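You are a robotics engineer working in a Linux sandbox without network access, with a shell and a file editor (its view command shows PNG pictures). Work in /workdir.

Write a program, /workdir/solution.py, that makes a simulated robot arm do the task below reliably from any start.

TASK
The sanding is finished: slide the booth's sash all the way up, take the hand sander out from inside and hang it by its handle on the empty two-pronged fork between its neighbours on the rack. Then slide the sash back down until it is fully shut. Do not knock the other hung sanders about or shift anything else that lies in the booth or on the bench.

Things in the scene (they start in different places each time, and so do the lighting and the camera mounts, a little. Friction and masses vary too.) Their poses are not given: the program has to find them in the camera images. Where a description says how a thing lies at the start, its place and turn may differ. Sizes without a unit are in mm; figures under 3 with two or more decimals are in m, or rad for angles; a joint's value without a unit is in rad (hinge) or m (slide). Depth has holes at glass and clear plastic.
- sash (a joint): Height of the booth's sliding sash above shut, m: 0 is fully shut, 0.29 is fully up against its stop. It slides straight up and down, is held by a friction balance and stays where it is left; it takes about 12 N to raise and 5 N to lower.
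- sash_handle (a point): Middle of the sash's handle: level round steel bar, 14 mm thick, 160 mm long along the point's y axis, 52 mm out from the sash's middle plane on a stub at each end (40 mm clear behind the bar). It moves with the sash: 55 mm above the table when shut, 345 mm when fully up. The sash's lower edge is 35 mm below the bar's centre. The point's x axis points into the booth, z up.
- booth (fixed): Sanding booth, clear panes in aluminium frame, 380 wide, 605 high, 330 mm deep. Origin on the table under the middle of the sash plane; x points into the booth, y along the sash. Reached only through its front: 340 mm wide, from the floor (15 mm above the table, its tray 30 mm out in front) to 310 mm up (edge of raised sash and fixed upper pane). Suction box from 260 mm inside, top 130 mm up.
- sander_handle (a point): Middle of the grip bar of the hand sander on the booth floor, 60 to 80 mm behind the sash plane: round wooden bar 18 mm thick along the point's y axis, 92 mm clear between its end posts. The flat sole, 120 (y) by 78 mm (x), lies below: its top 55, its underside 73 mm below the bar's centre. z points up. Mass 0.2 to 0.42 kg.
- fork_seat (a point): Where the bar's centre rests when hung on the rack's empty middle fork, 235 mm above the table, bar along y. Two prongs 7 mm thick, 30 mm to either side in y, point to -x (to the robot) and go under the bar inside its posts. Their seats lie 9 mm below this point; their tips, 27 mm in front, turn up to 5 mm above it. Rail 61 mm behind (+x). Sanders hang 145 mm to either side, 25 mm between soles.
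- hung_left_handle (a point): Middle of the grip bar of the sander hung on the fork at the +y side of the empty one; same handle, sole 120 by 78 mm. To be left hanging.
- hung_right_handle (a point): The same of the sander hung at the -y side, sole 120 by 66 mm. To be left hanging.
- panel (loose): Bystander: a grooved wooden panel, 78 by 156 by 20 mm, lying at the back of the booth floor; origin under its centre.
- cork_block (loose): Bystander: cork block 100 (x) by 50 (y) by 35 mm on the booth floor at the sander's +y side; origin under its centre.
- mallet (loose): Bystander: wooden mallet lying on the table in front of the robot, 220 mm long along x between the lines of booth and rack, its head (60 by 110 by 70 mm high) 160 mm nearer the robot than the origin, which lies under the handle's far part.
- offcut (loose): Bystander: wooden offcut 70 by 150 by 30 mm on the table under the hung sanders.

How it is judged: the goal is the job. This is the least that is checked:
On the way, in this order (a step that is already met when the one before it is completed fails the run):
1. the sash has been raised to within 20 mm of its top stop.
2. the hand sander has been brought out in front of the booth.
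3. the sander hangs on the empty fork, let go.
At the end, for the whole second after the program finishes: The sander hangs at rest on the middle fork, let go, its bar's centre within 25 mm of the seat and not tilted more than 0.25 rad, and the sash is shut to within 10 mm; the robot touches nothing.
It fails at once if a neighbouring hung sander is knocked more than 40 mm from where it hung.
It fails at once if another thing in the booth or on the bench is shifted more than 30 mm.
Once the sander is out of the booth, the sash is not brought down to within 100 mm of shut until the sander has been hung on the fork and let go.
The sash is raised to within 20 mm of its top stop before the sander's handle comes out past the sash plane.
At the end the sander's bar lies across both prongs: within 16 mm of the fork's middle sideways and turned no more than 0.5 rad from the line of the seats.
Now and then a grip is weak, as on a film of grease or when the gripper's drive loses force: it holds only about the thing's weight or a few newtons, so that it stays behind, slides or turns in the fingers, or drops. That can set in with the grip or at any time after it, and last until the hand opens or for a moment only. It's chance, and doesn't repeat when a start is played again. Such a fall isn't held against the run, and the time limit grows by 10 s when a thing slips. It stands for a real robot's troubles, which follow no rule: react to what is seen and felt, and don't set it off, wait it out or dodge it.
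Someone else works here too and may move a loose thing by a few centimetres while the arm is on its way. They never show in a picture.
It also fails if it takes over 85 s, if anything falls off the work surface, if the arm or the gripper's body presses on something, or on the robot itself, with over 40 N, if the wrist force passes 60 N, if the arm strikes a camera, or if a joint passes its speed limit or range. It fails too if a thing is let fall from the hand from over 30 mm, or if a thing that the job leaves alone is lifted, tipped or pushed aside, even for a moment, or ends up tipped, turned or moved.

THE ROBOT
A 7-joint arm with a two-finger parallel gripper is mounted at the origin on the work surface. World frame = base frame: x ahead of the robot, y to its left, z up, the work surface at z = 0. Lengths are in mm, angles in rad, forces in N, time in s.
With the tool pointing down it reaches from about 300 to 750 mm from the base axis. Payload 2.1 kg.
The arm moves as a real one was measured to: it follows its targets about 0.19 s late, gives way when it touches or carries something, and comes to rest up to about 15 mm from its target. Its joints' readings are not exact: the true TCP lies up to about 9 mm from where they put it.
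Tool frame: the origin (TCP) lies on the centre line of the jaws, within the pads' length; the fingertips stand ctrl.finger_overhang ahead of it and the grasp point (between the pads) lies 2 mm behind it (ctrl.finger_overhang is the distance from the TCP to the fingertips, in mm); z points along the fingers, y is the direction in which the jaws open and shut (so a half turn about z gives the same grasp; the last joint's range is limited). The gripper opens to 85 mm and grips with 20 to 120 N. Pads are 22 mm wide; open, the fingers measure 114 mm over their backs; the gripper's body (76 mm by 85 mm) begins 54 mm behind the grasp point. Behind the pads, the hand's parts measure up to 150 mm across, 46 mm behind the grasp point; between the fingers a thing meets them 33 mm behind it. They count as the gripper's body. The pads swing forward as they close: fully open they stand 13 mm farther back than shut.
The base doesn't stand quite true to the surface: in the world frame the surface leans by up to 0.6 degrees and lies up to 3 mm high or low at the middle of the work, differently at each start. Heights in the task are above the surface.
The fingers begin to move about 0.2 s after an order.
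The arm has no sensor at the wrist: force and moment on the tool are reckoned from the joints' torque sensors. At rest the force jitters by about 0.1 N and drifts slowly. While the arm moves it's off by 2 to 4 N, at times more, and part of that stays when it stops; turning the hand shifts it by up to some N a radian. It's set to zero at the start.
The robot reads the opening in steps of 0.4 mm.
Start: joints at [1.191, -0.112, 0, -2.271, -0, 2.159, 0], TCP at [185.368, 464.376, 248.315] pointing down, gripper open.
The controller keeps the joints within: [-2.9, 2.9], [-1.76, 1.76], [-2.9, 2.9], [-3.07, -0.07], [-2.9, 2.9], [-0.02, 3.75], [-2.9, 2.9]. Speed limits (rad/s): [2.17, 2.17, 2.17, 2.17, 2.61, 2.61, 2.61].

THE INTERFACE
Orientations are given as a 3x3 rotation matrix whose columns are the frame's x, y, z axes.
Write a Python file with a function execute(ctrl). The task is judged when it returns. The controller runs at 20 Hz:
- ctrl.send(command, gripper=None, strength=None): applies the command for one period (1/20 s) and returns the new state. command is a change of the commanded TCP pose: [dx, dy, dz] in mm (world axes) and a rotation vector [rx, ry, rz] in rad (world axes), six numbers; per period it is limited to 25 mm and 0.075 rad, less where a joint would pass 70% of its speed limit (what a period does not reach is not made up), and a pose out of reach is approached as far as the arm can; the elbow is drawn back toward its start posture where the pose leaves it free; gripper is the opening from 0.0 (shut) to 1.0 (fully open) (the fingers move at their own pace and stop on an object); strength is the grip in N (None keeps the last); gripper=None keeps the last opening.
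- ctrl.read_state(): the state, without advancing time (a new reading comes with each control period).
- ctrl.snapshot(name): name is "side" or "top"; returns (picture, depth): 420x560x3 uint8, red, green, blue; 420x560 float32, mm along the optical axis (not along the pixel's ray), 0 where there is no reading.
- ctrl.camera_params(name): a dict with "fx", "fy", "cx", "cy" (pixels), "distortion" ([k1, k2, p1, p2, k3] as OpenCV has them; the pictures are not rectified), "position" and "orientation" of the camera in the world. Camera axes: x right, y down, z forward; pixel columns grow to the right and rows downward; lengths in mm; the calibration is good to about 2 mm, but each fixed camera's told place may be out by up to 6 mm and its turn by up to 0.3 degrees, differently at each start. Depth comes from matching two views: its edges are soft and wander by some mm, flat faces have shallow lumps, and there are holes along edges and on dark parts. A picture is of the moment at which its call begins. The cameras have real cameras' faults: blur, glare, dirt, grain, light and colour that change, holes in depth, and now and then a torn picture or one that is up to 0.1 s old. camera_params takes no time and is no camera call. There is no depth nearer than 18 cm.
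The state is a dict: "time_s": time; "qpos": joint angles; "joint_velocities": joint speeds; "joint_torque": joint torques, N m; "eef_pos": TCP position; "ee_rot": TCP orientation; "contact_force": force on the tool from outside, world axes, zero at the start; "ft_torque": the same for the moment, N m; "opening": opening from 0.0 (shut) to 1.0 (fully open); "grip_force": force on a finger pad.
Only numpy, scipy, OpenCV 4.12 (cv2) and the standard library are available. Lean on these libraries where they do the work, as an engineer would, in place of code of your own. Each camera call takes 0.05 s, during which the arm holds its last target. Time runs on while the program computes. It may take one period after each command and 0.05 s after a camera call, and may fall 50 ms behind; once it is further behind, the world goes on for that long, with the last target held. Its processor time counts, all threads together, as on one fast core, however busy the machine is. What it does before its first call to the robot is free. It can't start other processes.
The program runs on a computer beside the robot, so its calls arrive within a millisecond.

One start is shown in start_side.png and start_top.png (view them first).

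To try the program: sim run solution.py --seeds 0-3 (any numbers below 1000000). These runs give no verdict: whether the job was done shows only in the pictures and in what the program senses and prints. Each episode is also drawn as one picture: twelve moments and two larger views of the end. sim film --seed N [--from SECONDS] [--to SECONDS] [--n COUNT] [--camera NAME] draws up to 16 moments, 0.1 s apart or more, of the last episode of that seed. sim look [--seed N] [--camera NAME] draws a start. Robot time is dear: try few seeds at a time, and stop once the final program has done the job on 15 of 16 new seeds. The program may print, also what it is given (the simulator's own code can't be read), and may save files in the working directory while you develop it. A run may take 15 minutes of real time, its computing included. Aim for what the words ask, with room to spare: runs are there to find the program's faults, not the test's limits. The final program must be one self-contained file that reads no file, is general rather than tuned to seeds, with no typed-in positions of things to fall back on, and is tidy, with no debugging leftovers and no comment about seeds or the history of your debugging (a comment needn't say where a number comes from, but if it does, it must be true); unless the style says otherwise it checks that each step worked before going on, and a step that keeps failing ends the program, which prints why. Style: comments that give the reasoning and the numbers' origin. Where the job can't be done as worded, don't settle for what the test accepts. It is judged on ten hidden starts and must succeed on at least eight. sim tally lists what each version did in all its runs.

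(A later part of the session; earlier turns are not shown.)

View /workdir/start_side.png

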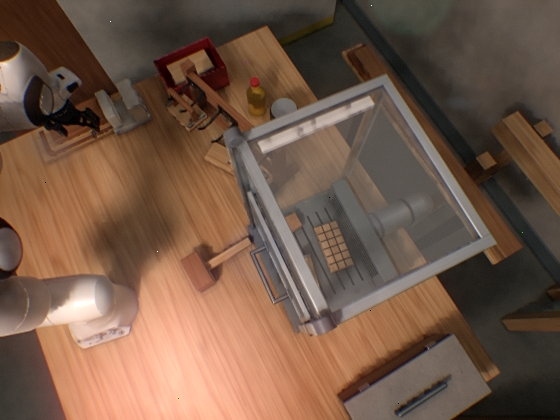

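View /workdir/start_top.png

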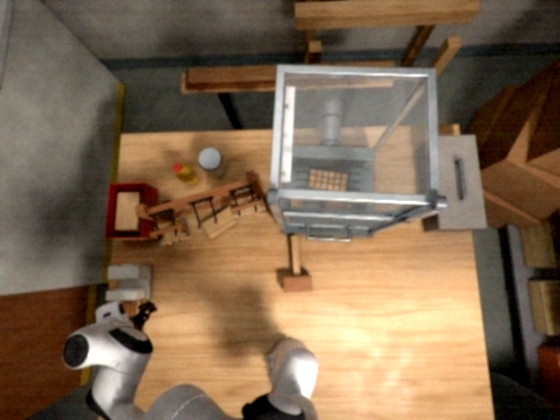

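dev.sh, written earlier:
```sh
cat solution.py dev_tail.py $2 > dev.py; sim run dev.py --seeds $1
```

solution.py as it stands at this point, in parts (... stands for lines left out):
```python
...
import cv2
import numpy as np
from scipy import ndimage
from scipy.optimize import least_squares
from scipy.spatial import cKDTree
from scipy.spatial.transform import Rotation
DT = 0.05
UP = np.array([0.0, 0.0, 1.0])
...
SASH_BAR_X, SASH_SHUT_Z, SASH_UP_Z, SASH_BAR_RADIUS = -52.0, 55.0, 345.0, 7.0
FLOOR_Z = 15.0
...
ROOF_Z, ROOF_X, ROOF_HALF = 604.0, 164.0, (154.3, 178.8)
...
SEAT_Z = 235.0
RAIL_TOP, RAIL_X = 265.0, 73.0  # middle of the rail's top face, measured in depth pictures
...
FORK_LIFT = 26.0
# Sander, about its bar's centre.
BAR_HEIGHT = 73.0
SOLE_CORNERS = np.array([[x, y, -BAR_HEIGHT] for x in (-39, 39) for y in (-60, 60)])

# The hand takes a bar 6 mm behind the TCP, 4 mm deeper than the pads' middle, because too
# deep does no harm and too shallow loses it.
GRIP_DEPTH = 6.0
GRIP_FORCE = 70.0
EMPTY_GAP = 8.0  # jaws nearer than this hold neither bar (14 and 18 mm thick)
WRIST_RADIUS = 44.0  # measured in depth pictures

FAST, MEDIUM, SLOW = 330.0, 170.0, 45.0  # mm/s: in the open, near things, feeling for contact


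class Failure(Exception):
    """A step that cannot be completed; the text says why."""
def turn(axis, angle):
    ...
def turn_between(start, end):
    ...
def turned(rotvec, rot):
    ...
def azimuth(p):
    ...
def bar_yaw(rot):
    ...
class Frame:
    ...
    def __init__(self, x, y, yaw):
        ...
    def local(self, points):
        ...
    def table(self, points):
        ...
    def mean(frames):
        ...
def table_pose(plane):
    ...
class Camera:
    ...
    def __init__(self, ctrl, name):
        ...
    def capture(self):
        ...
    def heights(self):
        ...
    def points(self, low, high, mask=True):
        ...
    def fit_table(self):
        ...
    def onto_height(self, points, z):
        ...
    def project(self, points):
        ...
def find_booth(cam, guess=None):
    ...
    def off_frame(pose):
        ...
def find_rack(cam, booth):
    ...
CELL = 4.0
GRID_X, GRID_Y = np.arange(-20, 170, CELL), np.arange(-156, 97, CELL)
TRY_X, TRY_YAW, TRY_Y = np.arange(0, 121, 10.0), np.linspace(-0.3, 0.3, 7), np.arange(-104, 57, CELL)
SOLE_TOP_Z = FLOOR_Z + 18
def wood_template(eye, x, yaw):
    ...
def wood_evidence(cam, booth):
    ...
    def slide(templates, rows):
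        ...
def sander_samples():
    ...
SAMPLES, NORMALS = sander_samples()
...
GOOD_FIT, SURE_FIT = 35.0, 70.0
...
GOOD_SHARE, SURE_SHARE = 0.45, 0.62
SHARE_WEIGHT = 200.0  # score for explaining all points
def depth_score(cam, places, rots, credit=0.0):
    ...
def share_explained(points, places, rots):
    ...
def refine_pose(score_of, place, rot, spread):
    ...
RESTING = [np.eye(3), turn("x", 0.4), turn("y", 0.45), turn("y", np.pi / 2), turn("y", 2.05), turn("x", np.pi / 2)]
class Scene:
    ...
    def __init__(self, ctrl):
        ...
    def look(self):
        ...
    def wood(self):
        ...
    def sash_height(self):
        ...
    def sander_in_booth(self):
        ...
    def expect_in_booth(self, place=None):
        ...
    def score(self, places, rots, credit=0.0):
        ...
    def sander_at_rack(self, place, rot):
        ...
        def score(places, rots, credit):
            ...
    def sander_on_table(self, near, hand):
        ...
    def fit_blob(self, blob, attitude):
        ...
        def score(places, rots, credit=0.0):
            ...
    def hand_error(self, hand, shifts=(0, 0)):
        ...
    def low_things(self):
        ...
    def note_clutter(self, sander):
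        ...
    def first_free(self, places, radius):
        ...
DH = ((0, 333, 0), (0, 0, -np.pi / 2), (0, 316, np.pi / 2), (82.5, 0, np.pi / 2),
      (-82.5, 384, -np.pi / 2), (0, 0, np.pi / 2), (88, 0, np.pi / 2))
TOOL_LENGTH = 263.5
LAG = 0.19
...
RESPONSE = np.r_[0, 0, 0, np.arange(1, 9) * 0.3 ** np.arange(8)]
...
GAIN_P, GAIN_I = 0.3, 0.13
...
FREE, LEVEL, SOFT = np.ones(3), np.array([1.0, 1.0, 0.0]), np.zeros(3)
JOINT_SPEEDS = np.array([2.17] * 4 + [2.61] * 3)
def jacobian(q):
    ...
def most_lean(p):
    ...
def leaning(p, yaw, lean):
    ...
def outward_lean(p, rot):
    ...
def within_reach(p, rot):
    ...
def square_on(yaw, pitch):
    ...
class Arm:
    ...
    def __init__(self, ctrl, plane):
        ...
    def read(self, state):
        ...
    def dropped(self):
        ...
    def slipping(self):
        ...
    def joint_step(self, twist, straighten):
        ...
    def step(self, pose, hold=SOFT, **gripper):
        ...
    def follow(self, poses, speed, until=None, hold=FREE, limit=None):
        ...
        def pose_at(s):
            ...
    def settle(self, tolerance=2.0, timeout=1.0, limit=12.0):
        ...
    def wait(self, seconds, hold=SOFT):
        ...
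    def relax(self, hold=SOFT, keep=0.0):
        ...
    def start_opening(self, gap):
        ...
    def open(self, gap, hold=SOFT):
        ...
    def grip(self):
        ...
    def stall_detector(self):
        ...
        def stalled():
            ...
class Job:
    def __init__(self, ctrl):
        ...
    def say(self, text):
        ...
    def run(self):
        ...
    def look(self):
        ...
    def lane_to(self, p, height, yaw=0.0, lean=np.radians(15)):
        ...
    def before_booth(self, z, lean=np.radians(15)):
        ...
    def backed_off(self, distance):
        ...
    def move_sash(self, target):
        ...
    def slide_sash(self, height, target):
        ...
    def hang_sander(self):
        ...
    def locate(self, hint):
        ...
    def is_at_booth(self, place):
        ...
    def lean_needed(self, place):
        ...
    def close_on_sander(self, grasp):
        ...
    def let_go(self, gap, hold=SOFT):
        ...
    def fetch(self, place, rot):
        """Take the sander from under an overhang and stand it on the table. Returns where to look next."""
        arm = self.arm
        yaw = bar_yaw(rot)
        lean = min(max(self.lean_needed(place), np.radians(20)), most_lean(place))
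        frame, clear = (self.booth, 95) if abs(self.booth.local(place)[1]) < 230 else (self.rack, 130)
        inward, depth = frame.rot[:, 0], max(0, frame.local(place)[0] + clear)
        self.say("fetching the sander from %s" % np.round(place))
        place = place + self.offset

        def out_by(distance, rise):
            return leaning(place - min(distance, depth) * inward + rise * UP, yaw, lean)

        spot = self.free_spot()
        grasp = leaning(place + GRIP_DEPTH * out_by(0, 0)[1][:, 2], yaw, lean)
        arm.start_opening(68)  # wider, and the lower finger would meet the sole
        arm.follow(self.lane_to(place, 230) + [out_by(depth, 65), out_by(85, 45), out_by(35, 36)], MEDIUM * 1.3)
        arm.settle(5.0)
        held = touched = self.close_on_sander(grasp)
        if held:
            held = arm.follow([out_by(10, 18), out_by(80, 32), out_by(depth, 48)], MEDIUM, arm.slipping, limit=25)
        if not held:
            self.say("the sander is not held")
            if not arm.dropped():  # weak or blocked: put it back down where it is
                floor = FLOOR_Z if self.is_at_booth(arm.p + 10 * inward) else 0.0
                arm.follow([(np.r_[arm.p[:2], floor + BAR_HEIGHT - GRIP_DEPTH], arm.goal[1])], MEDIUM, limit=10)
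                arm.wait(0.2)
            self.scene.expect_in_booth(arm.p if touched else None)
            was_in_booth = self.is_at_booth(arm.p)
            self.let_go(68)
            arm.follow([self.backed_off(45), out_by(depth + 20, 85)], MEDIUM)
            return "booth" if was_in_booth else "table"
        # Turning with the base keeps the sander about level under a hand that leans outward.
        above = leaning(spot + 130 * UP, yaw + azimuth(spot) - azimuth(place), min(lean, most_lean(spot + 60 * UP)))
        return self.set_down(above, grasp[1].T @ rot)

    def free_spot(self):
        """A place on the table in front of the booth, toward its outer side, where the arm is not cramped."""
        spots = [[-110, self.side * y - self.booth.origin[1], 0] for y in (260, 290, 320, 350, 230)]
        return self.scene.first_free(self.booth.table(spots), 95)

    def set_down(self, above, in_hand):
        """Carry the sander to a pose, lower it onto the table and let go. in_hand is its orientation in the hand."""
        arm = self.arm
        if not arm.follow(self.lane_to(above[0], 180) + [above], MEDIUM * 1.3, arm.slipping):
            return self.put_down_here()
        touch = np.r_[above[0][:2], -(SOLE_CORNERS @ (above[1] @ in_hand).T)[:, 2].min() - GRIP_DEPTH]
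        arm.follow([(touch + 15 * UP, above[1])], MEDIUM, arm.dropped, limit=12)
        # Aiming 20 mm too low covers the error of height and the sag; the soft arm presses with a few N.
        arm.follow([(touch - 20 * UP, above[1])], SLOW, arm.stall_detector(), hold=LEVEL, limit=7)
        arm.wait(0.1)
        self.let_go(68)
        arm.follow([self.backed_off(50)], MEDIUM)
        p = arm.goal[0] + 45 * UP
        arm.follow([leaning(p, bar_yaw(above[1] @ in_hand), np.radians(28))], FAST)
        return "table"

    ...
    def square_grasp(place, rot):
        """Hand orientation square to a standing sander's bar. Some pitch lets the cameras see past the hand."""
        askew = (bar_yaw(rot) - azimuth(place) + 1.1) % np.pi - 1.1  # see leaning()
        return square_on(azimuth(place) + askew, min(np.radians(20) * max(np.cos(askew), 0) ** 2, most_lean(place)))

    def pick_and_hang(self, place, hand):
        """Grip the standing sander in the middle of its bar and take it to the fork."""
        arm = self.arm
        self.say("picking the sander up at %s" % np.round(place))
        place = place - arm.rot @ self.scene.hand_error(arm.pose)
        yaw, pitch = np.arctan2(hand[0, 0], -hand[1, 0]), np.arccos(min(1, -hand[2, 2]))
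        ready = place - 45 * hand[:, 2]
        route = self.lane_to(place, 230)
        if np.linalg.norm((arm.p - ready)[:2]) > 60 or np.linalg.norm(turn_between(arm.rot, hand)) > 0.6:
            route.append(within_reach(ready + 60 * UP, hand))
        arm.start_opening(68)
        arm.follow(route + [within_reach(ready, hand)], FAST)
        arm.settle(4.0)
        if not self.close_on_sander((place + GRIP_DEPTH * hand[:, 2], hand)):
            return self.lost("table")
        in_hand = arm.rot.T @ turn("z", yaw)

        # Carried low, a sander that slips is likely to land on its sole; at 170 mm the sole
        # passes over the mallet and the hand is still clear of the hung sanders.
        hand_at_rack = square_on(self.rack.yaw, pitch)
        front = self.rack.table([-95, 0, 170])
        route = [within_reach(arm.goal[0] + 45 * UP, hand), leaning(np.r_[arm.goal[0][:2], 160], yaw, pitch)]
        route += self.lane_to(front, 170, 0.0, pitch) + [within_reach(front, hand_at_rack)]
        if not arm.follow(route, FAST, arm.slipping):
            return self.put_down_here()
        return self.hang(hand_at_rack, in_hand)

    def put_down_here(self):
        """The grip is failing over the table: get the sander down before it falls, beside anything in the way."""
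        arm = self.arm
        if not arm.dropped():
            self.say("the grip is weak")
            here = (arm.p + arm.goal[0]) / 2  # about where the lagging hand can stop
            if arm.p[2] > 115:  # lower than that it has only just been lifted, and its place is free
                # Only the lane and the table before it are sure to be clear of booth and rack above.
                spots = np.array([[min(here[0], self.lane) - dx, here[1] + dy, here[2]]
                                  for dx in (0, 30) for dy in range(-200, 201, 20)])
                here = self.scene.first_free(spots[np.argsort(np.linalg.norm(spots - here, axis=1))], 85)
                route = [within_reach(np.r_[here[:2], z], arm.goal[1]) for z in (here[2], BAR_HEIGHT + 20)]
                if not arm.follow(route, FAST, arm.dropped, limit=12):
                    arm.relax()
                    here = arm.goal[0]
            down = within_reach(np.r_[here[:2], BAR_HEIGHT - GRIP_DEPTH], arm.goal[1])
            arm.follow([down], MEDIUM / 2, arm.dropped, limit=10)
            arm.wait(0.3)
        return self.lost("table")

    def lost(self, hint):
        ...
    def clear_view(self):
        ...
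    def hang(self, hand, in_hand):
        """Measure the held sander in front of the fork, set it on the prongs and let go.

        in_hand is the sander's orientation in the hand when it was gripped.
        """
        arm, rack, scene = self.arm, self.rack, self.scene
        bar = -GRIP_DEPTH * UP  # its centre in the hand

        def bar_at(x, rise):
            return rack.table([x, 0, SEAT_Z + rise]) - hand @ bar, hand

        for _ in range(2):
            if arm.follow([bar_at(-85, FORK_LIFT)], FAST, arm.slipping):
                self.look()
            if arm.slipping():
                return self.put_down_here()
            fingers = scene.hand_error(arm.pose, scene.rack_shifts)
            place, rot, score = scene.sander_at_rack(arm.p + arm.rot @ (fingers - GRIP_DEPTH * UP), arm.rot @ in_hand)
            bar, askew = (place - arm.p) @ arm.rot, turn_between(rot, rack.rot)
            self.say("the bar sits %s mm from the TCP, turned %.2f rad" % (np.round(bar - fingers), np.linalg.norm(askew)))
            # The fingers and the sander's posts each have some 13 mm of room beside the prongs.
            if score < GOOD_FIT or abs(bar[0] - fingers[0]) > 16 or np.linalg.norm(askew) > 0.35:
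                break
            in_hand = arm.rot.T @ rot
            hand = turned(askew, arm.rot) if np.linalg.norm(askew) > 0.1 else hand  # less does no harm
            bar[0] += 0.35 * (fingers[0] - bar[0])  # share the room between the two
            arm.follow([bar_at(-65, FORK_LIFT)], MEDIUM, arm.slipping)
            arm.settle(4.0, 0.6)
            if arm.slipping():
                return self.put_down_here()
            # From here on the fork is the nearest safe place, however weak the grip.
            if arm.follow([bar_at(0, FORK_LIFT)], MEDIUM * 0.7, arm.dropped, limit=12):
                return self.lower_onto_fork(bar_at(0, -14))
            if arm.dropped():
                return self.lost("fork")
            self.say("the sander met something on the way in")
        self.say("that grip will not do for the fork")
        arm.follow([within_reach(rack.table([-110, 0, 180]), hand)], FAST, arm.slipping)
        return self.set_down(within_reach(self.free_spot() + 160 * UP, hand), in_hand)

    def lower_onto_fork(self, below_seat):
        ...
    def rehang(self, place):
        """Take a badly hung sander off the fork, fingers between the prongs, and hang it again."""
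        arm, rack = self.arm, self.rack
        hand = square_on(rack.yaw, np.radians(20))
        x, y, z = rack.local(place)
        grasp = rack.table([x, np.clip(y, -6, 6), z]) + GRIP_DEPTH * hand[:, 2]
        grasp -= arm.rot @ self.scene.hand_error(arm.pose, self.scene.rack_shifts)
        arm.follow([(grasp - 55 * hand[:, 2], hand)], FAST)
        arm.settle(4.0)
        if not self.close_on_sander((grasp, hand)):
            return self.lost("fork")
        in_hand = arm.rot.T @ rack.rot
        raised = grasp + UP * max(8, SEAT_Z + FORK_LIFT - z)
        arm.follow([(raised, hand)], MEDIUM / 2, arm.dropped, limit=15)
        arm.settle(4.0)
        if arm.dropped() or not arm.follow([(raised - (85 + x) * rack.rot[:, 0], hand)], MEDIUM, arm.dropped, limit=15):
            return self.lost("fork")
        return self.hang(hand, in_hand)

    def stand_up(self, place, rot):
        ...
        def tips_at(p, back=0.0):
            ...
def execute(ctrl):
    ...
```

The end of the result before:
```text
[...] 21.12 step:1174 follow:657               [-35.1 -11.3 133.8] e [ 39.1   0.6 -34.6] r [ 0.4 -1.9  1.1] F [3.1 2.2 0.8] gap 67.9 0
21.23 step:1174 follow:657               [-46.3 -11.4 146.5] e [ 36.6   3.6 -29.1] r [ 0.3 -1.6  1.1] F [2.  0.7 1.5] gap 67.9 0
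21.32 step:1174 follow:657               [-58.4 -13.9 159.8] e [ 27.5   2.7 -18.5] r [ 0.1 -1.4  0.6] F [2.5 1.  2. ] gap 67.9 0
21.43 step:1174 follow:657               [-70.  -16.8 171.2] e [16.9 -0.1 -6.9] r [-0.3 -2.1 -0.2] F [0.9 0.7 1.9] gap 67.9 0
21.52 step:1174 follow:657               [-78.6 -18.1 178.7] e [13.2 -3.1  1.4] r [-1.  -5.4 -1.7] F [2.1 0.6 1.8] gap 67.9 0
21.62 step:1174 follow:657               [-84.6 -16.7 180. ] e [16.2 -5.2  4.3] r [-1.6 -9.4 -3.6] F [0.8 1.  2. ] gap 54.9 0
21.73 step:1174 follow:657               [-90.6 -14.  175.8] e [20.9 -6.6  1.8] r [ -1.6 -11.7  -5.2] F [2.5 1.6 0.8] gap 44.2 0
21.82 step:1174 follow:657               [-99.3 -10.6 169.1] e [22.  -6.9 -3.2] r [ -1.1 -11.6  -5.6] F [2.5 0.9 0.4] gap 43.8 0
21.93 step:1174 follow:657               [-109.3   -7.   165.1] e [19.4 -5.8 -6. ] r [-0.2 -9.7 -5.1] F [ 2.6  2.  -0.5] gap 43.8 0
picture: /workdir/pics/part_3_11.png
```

```bash
cd /workdir && python3 - <<'E'
import pickle,glob,os,numpy as np
from solution import *
np.set_printoptions(precision=2,suppress=True,linewidth=220)
for f in sorted(glob.glob('data/r_*.pkl'),key=os.path.getmtime)[-10:]:
    o=pickle.load(open(f,'rb')); L=o['log']; Q=np.array([l[2]['qpos'] for l in L])
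    for j,k in ((5,Q[:,5].argmax()),(3,Q[:,3].argmin())):
        l=L[k]; print(f[-8:-4],j,'%.1f'%l[2]['time_s'],[n for n in l[0] if 'step' not in n][:3],Q[k],'lean',np.degrees([outward_lean(*L[k-4][1]),most_lean(L[k-4][1][0]),outward_lean(l[3],l[2]['ee_rot'])]).round())
E
```

```text
4723 5 45.9 ['follow:594', 'relax:618', 'slide_sash:747'] [ 0.51  0.3  -0.02 -2.82 -0.    3.68  2.06] lean [30. 30. 32.]
4723 3 20.0 ['follow:594', 'set_down:878', 'fetch:865'] [ 0.49 -0.3   0.04 -3.03  0.02  3.21  1.89] lean [28. 30. 27.]
5386 5 15.3 ['follow:594', 'fetch:851', 'hang_sander:774'] [-0.34  0.06 -0.05 -2.9  -0.03  3.68  1.22] lean [42. 43. 41.]
5386 3 15.1 ['follow:594', 'fetch:851', 'hang_sander:774'] [-0.34 -0.11 -0.05 -2.97 -0.03  3.53  1.22] lean [37. 43. 38.]
5597 5 21.2 ['follow:616', 'set_down:912', 'fetch:891'] [ 0.47  0.28  0.05 -2.73  0.    3.61  1.62] lean [35. 36. 35.]
5597 3 27.7 ['follow:616', 'pick_and_hang:946', 'hang_sander:798'] [ 0.21 -0.51 -0.29 -2.91 -0.26  2.61  1.75] lean [12. 17. 11.]
4735 5 44.9 ['follow:616', 'relax:640', 'slide_sash:769'] [-0.48  0.35 -0.05 -2.76 -0.06  3.7   1.2 ] lean [31. 31. 33.]
4735 3 24.1 ['follow:616', 'pick_and_hang:934', 'hang_sander:798'] [-0.59 -0.37 -0.04 -3.02 -0.03  3.13  0.95] lean [27. 27. 27.]
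4877 5 19.6 ['follow:616', 'fetch:877', 'hang_sander:796'] [ 0.51  0.15  0.06 -2.82 -0.03  3.67  2.09] lean [42. 42. 40.]
4877 3 24.2 ['follow:616', 'pick_and_hang:934', 'hang_sander:798'] [ 0.6  -0.33 -0.04 -2.99 -0.07  3.15  2.14] lean [28. 31. 28.]
5461 5 21.6 ['open:651', 'let_go:855', 'set_down:911'] [-0.59  0.25  0.05 -2.78 -0.03  3.6   1.16] lean [35. 36. 33.]
5461 3 28.5 ['follow:616', 'pick_and_hang:946', 'hang_sander:798'] [-0.24 -0.4   0.24 -2.89  0.25  2.74  1.32] lean [16. 22. 14.]
4766 5 51.7 ['follow:616', 'relax:640', 'slide_sash:769'] [ 0.55  0.35  0.06 -2.71  0.08  3.66  2.05] lean [33. 33. 34.]
4766 3 31.5 ['follow:616', 'pick_and_hang:934', 'hang_sander:798'] [ 0.51 -0.42 -0.11 -3.03 -0.32  2.95  1.94] lean [20. 20. 20.]
5770 5 21.2 ['follow:616', 'relax:640', 'let_go:854'] [-0.52  0.32  0.   -2.69 -0.01  3.63  1.04] lean [36. 36. 36.]
5770 3 22.5 ['follow:616', 'set_down:914', 'fetch:891'] [-0.52  0.12  0.   -2.78 -0.01  3.52  1.04] lean [36. 40. 35.]
5130 5 19.9 ['follow:657', 'relax:681', 'let_go:898'] [-0.38  0.31 -0.03 -2.72  0.    3.74  1.39] lean [41. 39. 41.]
5130 3 14.6 ['follow:657', 'fetch:917', 'hang_sander:838'] [-0.36 -0.16 -0.11 -2.97  0.03  3.48  1.25] lean [37. 43. 38.]
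5729 5 21.3 ['open:692', 'let_go:899', 'set_down:952'] [ 0.6   0.44  0.05 -2.51  0.04  3.63  1.89] lean [40. 40. 39.]
5729 3 13.8 ['follow:657', 'fetch:917', 'hang_sander:838'] [ 0.42  0.   -0.04 -2.83  0.02  3.52  2.02] lean [40. 44. 39.]
```

```bash
cd /workdir && python3 - <<'E'
exec(open('ed.py').read())
rep("""                arm.follow([(np.r_[arm.p[:2], floor + BAR_HEIGHT - GRIP_DEPTH], arm.goal[1])], MEDIUM, limit=10)
""","""                down = within_reach(np.r_[arm.p[:2], floor + BAR_HEIGHT - GRIP_DEPTH], arm.goal[1])
                arm.follow([down], MEDIUM, arm.dropped, limit=10)
""")
between("                # Only the lane and the table before it are sure","                route = [within_reach(np.r_[here[:2], z]","                here = self.spot_near(here)\n")
rep('''    def set_down(self, above, in_hand):''','''    def spot_near(self, p):
        """The nearest place, at p's height, over free table. Only the lane is sure to be clear of booth and rack."""
        spots = np.array([[min(p[0], self.lane) - dx, p[1] + dy, p[2]] for dx in (0, 30) for dy in range(-200, 201, 20)])
        return self.scene.first_free(spots[np.argsort(np.linalg.norm(spots - p, axis=1))], 85)

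    def set_down(self, above, in_hand):''')
rep("def free_spot(self)","def spot_before_booth(self)")
rep("spot = self.free_spot()","spot = self.spot_before_booth()")
rep("""        arm.follow([within_reach(rack.table([-110, 0, 180]), hand)], FAST, arm.slipping)
        return self.set_down(within_reach(self.free_spot() + 160 * UP, hand), in_hand)
""","""        return self.set_down(within_reach(self.spot_near(rack.table([-130, 0, 170])), hand), in_hand)
""")
rep("""            if arm.follow([bar_at(-85, FORK_LIFT)], FAST, arm.slipping):
""","""            # A hand too upright would hide the sander, so it is tipped for the look. That swings
            # the sole toward the prongs, and the hand stays back by as much.
            tip = max(0, VIEW_PITCH - np.arcsin(hand[:, 2] @ rack.rot[:, 0]))
            view = bar_at(-85 - BAR_HEIGHT * tip, FORK_LIFT)[0], turned(-tip * rack.rot[:, 1], hand)
            if arm.follow([view], FAST, arm.slipping):
""")
rep("""            bar, askew = (place - arm.p) @ arm.rot, turn_between(rot, rack.rot)
            self.say("the bar sits %s mm from the TCP, turned %.2f rad" % (np.round(bar - fingers), np.linalg.norm(askew)))
""","""            bar, askew = (place - arm.p) @ arm.rot, turn_between(hand @ arm.rot.T @ rot, rack.rot)
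            self.say("in the hand the bar is %.0f mm off centre and turned %.2f rad" % (bar[0] - fingers[0], np.linalg.norm(askew)))
""")
rep("hand = turned(askew, arm.rot) if np.linalg.norm(askew) > 0.1 else hand","hand = turned(askew, hand) if np.linalg.norm(askew) > 0.1 else hand")
rep("""GRIP_FORCE = 70.0
""","""GRIP_FORCE = 70.0
VIEW_PITCH = np.radians(20)  # pitched this far forward, the hand lets the cameras see what it holds
""")
rep("""Hand orientation square to a standing sander's bar. Some pitch lets the cameras see past the hand.\"\"\"""","""Hand orientation square to a standing sander's bar, pitched only as far as that leans it outward.\"\"\"""")
rep("min(np.radians(20) * max(np.cos(askew), 0) ** 2","min(VIEW_PITCH * max(np.cos(askew), 0) ** 2")
rep("hand = square_on(rack.yaw, np.radians(20))","hand = square_on(rack.yaw, VIEW_PITCH)")
save()
E
python3 -c "
from solution import *
h=square_on(0.1,0.0); r=turn('z',.1); print(turned(-.35*r[:,1],h)-square_on(.1,.35))"
(cat hk.py; cat <<'E'
def HOOK(j):
    if j.side>0: drop_when(j,lambda a,nm:'hang' in nm and 10<a.gap<20 and j.rack.local(a.p)[0]>-66 and a.p[2]>240)
    else:
        # hang it off-centre once, to exercise rehang
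        lo=j.lower_onto_fork; S=[0]
        def low(b):
            if not S[0]:
                S[0]=1; loc=j.locate
                def loc2(h):
                    r=loc(h); j.locate=loc; print('   FORCED REHANG'); return (r[0],r[1]+[0,0,16],r[2])
                j.locate=loc2; rh=j.rehang; j.rehang=lambda p: rh(p-[0,0,16])
            return lo(b)
        j.lower_onto_fork=low
E
) > h3.py; bash dev.sh 13-14 h3.py
```

```text
[[ 1.38777878e-17  1.11022302e-16  0.00000000e+00]
 [ 0.00000000e+00  0.00000000e+00  0.00000000e+00]
 [ 2.43282237e-18 -5.55111512e-17  0.00000000e+00]]
seed 13: ran (47.67 s, 0.07 s of it while the program computed)
  peaks (forces smoothed over 0.04 s; joint_speed as a share of its limit): {'wrist_N': 26.16, 'joint_speed': 0.68}
  printed:
    booth [ 501.53 -151.44    0.  ] rack [531.93 307.65   0.  ]
     11.9 s: the sash is 291 mm above shut
     13.7 s: fetching the sander from [ 562. -153.   88.]
           table fit (array([ 371.52, -248.81,   73.63]), array([-0.  , -0.  ,  2.77]), np.True_)
     23.3 s: picking the sander up at [ 372. -249.   74.]
           rack fit [-91.34  -6.53 260.4 ] [0.06 0.01 0.02] 75
     30.8 s: in the hand the bar is 6 mm off centre and turned 0.05 rad
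           rack fit [  0.48  -3.15 233.73] [ 0.   -0.01  0.  ] 97
       FORCED REHANG
     36.8 s: the sander hangs [ 0. -3. 15.] mm from the seat
     46.4 s: the sash is -1 mm above shut
    offset [ 3.35 -0.13  1.95] qmin [-0.7  -0.8  -0.33 -3.02 -0.45  1.96 -0.  ] qmax [ 1.19  0.39  1.39 -2.08  0.57  3.65  2.74]
    file 5015
seed 14: ran (61.37 s, 0.07 s of it while the program computed)
  peaks (forces smoothed over 0.04 s; joint_speed as a share of its limit): {'wrist_N': 22.44, 'joint_speed': 0.56}
  printed:
    booth [ 544.35 -189.94    0.  ] rack [483.27 294.55   0.  ]
     12.1 s: the sash is 290 mm above shut
     13.9 s: fetching the sander from [ 622. -241.   88.]
           table fit (array([ 415.69, -257.75,   72.53]), array([-0.01,  0.02, -0.01]), np.True_)
     23.5 s: picking the sander up at [ 416. -258.   73.]
           rack fit [-103.54  -10.43  255.15] [ 0.02 -0.08  0.02] 84
     30.8 s: in the hand the bar is 10 mm off centre and turned 0.02 rad
           rack fit [  3.73  -1.88 234.  ] [ 0.01 -0.01  0.  ] 116
       FORCED REHANG
     36.7 s: the sander hangs [ 4. -2. 15.] mm from the seat
           rack fit [-97.57   0.64 261.  ] [-0.01 -0.01  0.01] 81
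     43.6 s: in the hand the bar is -4 mm off centre and turned 0.03 rad
           rack fit [  2.45   1.27 233.27] [ 0.   -0.02 -0.01] 115
     49.6 s: the sander hangs [ 2.  1. -2.] mm from the seat
     60.1 s: the sash is -1 mm above shut
    offset [7.56 0.46 4.37] qmin [-0.58 -0.82 -0.41 -2.92 -0.3   2.   -0.  ] qmax [ 1.19  0.56  0.74 -2.2   0.48  3.64  2.31]
    file 5443
seed 13 drawn, picture: /workdir/pics/film_52_13.png
seed 14 drawn, picture: /workdir/pics/film_52_14.png
2 run
```

```bash
cd /workdir && python3 - <<'E'
import pickle,glob,os,numpy as np
from solution import *
np.set_printoptions(precision=2,suppress=True,linewidth=220)
o=pickle.load(open('data/r_5015.pkl','rb')); L=o['log']; Q=np.array([l[2]['qpos'] for l in L])
for j in (2,6):
  k=Q[:,j].argmax(); print()
  for l in L[k-36:k+24:4]: print('%.1f'%l[2]['time_s'],l[0][1:3],l[2]['qpos'],l[3].round(),turn_between(l[1][1],l[2]['ee_rot']))
E
```

View /workdir/pics/film_52_13.png

```text

27.4 ['follow:658', 'pick_and_hang:994'] [-0.66 -0.27  0.22 -2.79  0.27  2.82  1.06] [ 393. -221.  159.] [ 0.03 -0.02 -0.15]
27.6 ['follow:658', 'pick_and_hang:994'] [-0.54 -0.37  0.28 -2.86  0.27  2.78  1.09] [ 400. -146.  170.] [-0.02  0.01 -0.02]
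27.8 ['follow:658', 'pick_and_hang:994'] [-0.42 -0.43  0.33 -2.91  0.34  2.76  1.16] [395. -80. 165.] [-0.04  0.02  0.  ]
28.0 ['follow:658', 'pick_and_hang:994'] [-0.31 -0.47  0.39 -2.92  0.41  2.74  1.26] [393. -17. 166.] [-0.05  0.01  0.  ]
28.2 ['follow:658', 'pick_and_hang:994'] [-0.21 -0.48  0.47 -2.92  0.48  2.73  1.37] [390.  48. 167.] [-0.05 -0.01  0.01]
28.4 ['follow:658', 'pick_and_hang:994'] [-0.13 -0.47  0.56 -2.88  0.52  2.73  1.5 ] [386. 110. 170.] [-0.01 -0.    0.04]
28.6 ['follow:658', 'pick_and_hang:994'] [-0.16 -0.41  0.73 -2.79  0.43  2.73  1.75] [389. 174. 174.] [0.02 0.02 0.07]
28.8 ['follow:658', 'pick_and_hang:994'] [-0.3  -0.31  0.95 -2.67  0.18  2.73  2.1 ] [401. 236. 173.] [0.01 0.02 0.08]
29.0 ['follow:658', 'pick_and_hang:994'] [-0.53 -0.19  1.22 -2.54 -0.12  2.7   2.44] [414. 284. 167.] [-0.01  0.01  0.06]
29.2 ['follow:658', 'hang:1046'] [-0.7  -0.07  1.39 -2.46 -0.39  2.63  2.69] [422. 310. 163.] [-0.02  0.    0.03]
29.4 ['follow:658', 'hang:1046'] [-0.68 -0.02  1.37 -2.4  -0.44  2.58  2.74] [435. 317. 176.] [-0.01  0.    0.  ]
29.6 ['follow:658', 'hang:1046'] [-0.59 -0.06  1.28 -2.38 -0.33  2.56  2.66] [442. 320. 189.] [-0.    0.02 -0.01]
29.8 ['settle:670', 'look:740'] [-0.45 -0.14  1.12 -2.35 -0.19  2.5   2.53] [445. 319. 214.] [-0.    0.03 -0.01]
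30.0 ['settle:670', 'look:740'] [-0.34 -0.19  1.01 -2.32 -0.13  2.46  2.47] [453. 319. 250.] [0.01 0.   0.  ]
30.2 ['settle:670', 'look:740'] [-0.28 -0.2   0.95 -2.32 -0.13  2.45  2.47] [451. 321. 259.] [0.01 0.   0.  ]

27.6 ['follow:658', 'pick_and_hang:994'] [-0.57 -0.35  0.27 -2.84  0.26  2.78  1.08] [ 400. -164.  169.] [-0.02  0.01 -0.03]
27.8 ['follow:658', 'pick_and_hang:994'] [-0.45 -0.42  0.31 -2.9   0.32  2.76  1.14] [397. -96. 166.] [-0.04  0.02  0.  ]
28.0 ['follow:658', 'pick_and_hang:994'] [-0.34 -0.47  0.38 -2.92  0.39  2.74  1.23] [393. -34. 165.] [-0.04  0.01  0.  ]
28.2 ['follow:658', 'pick_and_hang:994'] [-0.23 -0.48  0.45 -2.92  0.47  2.73  1.34] [392.  32. 168.] [-0.05 -0.    0.01]
28.4 ['follow:658', 'pick_and_hang:994'] [-0.15 -0.48  0.54 -2.9   0.52  2.73  1.46] [387.  95. 169.] [-0.02 -0.01  0.03]
28.6 ['follow:658', 'pick_and_hang:994'] [-0.14 -0.43  0.68 -2.82  0.47  2.73  1.67] [388. 158. 173.] [0.02 0.01 0.07]
28.8 ['follow:658', 'pick_and_hang:994'] [-0.26 -0.34  0.9  -2.7   0.25  2.73  2.01] [397. 222. 174.] [0.01 0.02 0.08]
29.0 ['follow:658', 'pick_and_hang:994'] [-0.47 -0.23  1.15 -2.57 -0.04  2.72  2.36] [411. 274. 169.] [-0.    0.01  0.07]
29.2 ['follow:658', 'hang:1046'] [-0.68 -0.1   1.38 -2.47 -0.35  2.65  2.65] [420. 306. 163.] [-0.03  0.    0.04]
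29.4 ['follow:658', 'hang:1046'] [-0.69 -0.02  1.38 -2.41 -0.45  2.59  2.74] [432. 316. 172.] [-0.02  0.    0.01]
29.6 ['follow:658', 'hang:1046'] [-0.62 -0.05  1.31 -2.39 -0.36  2.57  2.68] [441. 320. 186.] [-0.    0.02 -0.01]
29.8 ['follow:658', 'hang:1046'] [-0.49 -0.12  1.16 -2.36 -0.23  2.52  2.57] [444. 319. 205.] [-0.01  0.03 -0.01]
30.0 ['settle:670', 'look:740'] [-0.36 -0.18  1.03 -2.32 -0.13  2.46  2.47] [451. 319. 243.] [ 0.01  0.01 -0.  ]
30.2 ['settle:670', 'look:740'] [-0.29 -0.2   0.96 -2.32 -0.13  2.45  2.47] [452. 321. 258.] [0.01 0.   0.  ]
30.4 ['settle:670', 'look:740'] [-0.24 -0.2   0.91 -2.33 -0.13  2.45  2.47] [448. 321. 259.] [0.01 0.01 0.  ]
```

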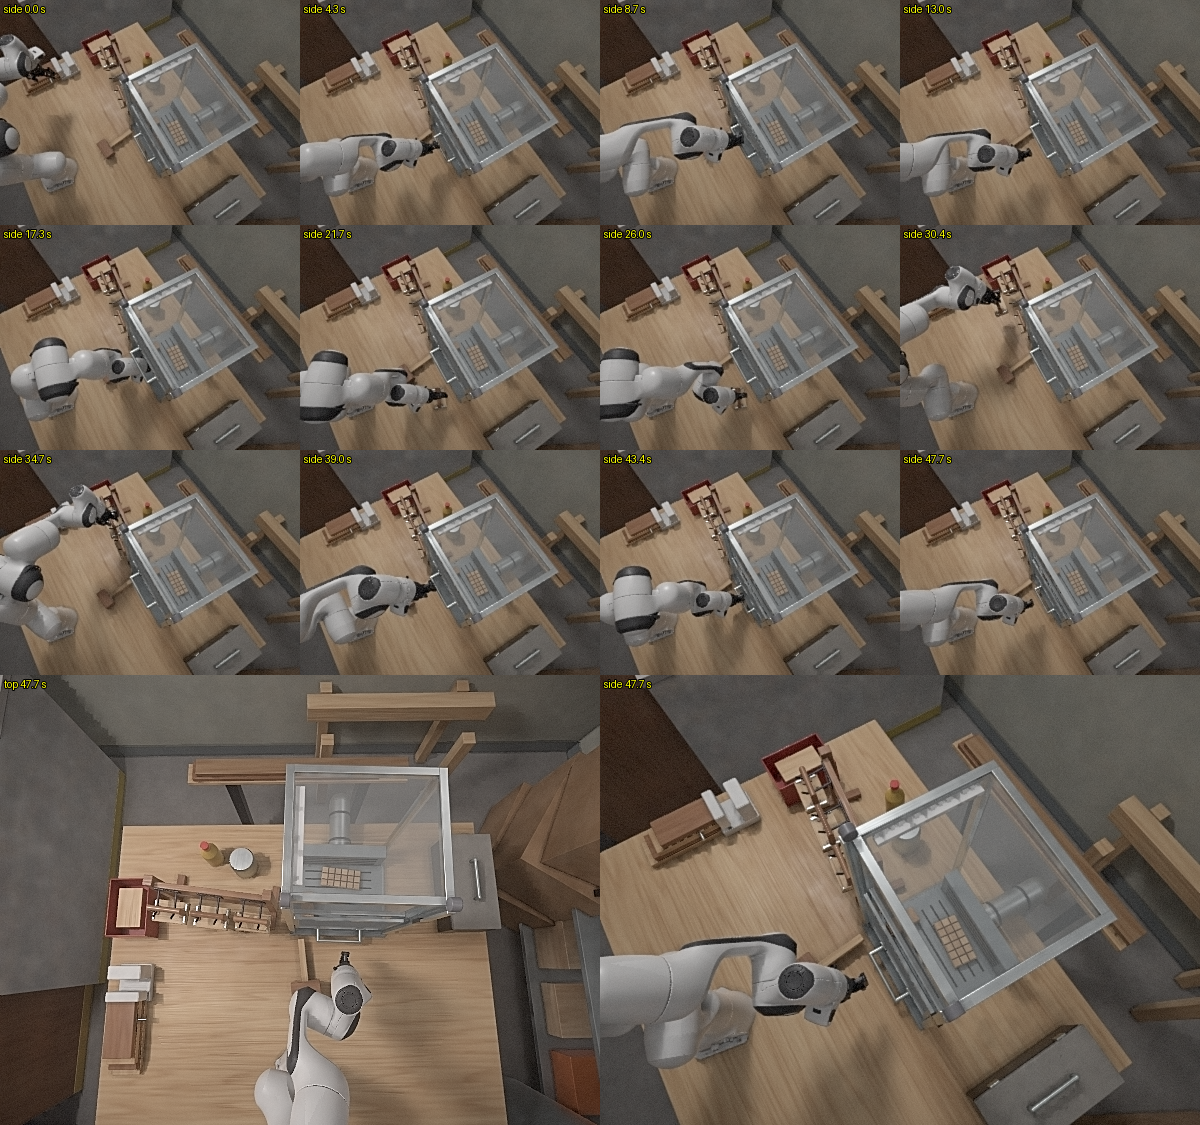

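```bash
cd /workdir && cat mock.py; OMP_NUM_THREADS=1 python3 mock.py 60 | tail -20
```

```text
# offline kinematic check of solution.py with a modelled controller and perfect perception
import sys,numpy as np, io, contextlib
from ident import cstep; from kin import *; from reach import clear,lay,MASK
import solution as S
from multiprocessing import Pool
FR=np.array([.006,.004,.006,.005,.02,.02,.02])
class C:
    finger_overhang=17
    def __init__(s,L):
        s.q=Q0.copy();s.m=Q0.copy();s.f=Q0.copy();s.dl=[Q0]*4;s.v=np.zeros(7);s.t=0;s.g=1;s.o=1;s.L=L;s.B=S.Frame(*L[:3]);s.K=S.Frame(*L[3:6]);s.h=L[9];s.sp=s.B.table([L[7],L[6],88]);s.sR=S.turn('z',L[2]+L[8]);s.held=None;s.log=[];s.dq=np.random.default_rng(int(L[0]*99)).uniform(-.02,.02,7)
    def read_state(s):
        p,R,_=fk(s.m)
        if s.held=='sash': p=p.copy();p[2]=np.clip(p[2],50,340);s.h=p[2]+5
        return dict(time_s=s.t,qpos=s.m+s.dq+np.array([0,.06,0,0,0,.06,0])*(s.held=='sash'),joint_velocities=s.v/.05,eef_pos=p,ee_rot=R,contact_force=np.zeros(3),opening=s.o,grip_force=68)
    def send(s,d,gripper=None,strength=None):
        if gripper is not None:s.g=gripper
        s.q=cstep(s.q,np.array(d),.025,it=3,mask=MASK);s.dl=s.dl[1:]+[s.q];s.f=s.f+(s.dl[0]-s.f)*.7;e=s.f-s.m;s.v=np.sign(e)*np.maximum(abs(e)-FR,0)*.7;s.m=s.m+s.v;s.t+=.05;p,R,_=fk(s.m)
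        s.o+=np.clip(max(s.g,.2)-s.o,-.06,.06)
        if s.o<.21 and not s.held:
            s.held='sash' if np.linalg.norm(p-s.B.table([-52,0,s.h]))<25 else 'sander'; s.rel=R.T@s.sR
        if s.held=='sander': s.sp=p-6*R[:,2];s.sR=R@s.rel
        if s.o>.22 and s.held:
            if s.held=='sander': s.tilt=np.arccos(s.sR[2,2]);s.sR=S.turn('z',S.bar_yaw(s.sR));s.sp[2]=73 if s.sp[2]<150 else 235
            s.held=None
        s.log.append((sys._getframe(3).f_code.co_name,s.q,clear(s.m,s.L[:3],s.h),p));return s.read_state()
class Sc:
    def __init__(s,c): s.c=c;s.booth=c.B;s.rack=c.K;s.plane=np.zeros(3)
    def look(s): s.c.t+=.3
    def sash_height(s): return s.c.h
    def sander_in_booth(s): return s.c.sp,s.c.sR
    def sander_on_table(s,*h): return (s.c.sp,s.c.sR,99) if s.c.sp[2]<80 else None
    def sander_at_rack(s,p,r): return s.c.sp,s.c.sR,99
    rack_shifts=(0,0)
    def hand_error(s,*a): return np.zeros(3)
    def is_free(s,*a): return True
S.Scene=Sc
if len(sys.argv)>2 and '=' in sys.argv[2]: exec(sys.argv[2],S.__dict__)
def run(i):
    c=C(lay(i));f=io.StringIO()
    with contextlib.redirect_stdout(f): S.execute(c)
    st={}
    for nm,q,cl,p in c.log:
        m=np.minimum(q-LO,HI-q)
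        if m.min()<.01: st[nm+' j%d'%(m.argmin()+1)]=st.get(nm+' j%d'%(m.argmin()+1),0)+1
        if cl<(5 if nm not in('slide_sash','relax','open','grip') else -12): st[nm+' clr']=min(st.get(nm+' clr',99),int(cl))
    return i,np.round(c.L[:2]),round(c.t,1),round(max(abs(l[1][4]) for l in c.log),1),st,f.getvalue().count('\n')!=6,f.getvalue()
if __name__=='__main__':
    with Pool(4) as pl:
        R=pl.map(run,range(int(sys.argv[1])))
    for r in R:
        if r[4] or r[5] or r[3]>1.5: print(*r[:6])
    print(R[0][-1],np.mean([r[2] for r in R]))
multiprocessing.pool.RemoteTraceback: 
"""
Traceback (most recent call last):
  File "/workdir/mock.py", line 40, in run
    with contextlib.redirect_stdout(f): S.execute(c)
                                        ~~~~~~~~~^^^
  File "/workdir/solution.py", line 1137, in execute
    Job(ctrl).run()
    ~~~~~~~~~~~~~^^
  File "/workdir/solution.py", line 736, in run
    self.hang_sander()
    ~~~~~~~~~~~~~~~~^^
  File "/workdir/solution.py", line 825, in hang_sander
    self.scene.note_clutter(place)
    ^^^^^^^^^^^^^^^^^^^^^^^
AttributeError: 'Sc' object has no attribute 'note_clutter'
"""

The above exception was the direct cause of the following exception:

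Traceback (most recent call last):
  File "/workdir/mock.py", line 49, in <module>
    R=pl.map(run,range(int(sys.argv[1])))
AttributeError: 'Sc' object has no attribute 'note_clutter'
```

```bash
cd /workdir && python3 - <<'E'
t=open('mock.py').read()
t=t.replace("    def is_free(s,*a): return True","    def note_clutter(s,p): pass\n    def first_free(s,p,r): return p[0]")
t=t.replace(",f.getvalue()\n",",f.getvalue(),max(l[1][6] for l in c.log),max(abs(l[1][2]) for l in c.log),min(l[1][6] for l in c.log[80:])\n")
t=t.replace("print(R[0][-1],np.mean([r[2] for r in R]))","print(np.mean([r[2] for r in R]),'j7',np.sort([r[7] for r in R])[-8:].round(2),'j3',np.sort([r[8] for r in R])[-8:].round(2),min(r[9] for r in R))")
open('mock.py','w').write(t)
E
OMP_NUM_THREADS=1 python3 mock.py 60 | tail; python3 - <<'E'
import os; os.chdir('/workdir')
exec(open('ed.py').read())
rep("route += self.lane_to(front, 170, 0.0, pitch) + [within_reach(front, hand_at_rack)]","route += self.lane_to(front, 170, 0.0, pitch) + [leaning(front, self.rack.yaw, pitch)]")
save()
E
OMP_NUM_THREADS=1 python3 mock.py 60 | tail
```

```text
0 [470. 183.] 39.7 0.6 {'close_on_sander clr': 4, 'fetch clr': 0} False
1 [ 483. -315.] 42.8 0.8 {'close_on_sander clr': 4} False
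12 [489. 315.] 42.1 0.8 {'close_on_sander clr': 2, 'fetch clr': 1} False
43 [468. 139.] 41.2 0.5 {'fetch clr': 4} False
54 [ 475. -231.] 41.8 0.5 {'fetch clr': 2} False
40.911666666666676 j7 [2.68 2.7  2.7  2.7  2.71 2.71 2.71 2.74] j3 [0.85 0.85 0.91 0.92 0.93 0.96 0.99 0.99] 0.37207968373498596
0 [470. 183.] 40.0 0.5 {'close_on_sander clr': 4, 'fetch clr': 0} False
1 [ 483. -315.] 42.9 0.8 {'close_on_sander clr': 4} False
12 [489. 315.] 42.1 0.8 {'close_on_sander clr': 2, 'fetch clr': 1} False
43 [468. 139.] 41.8 0.4 {'fetch clr': 4} False
54 [ 475. -231.] 41.7 0.5 {'fetch clr': 2} False
40.96 j7 [2.64 2.64 2.65 2.7  2.7  2.71 2.71 2.71] j3 [0.63 0.63 0.64 0.64 0.69 0.7  0.71 0.73] 0.40819120508006734
```

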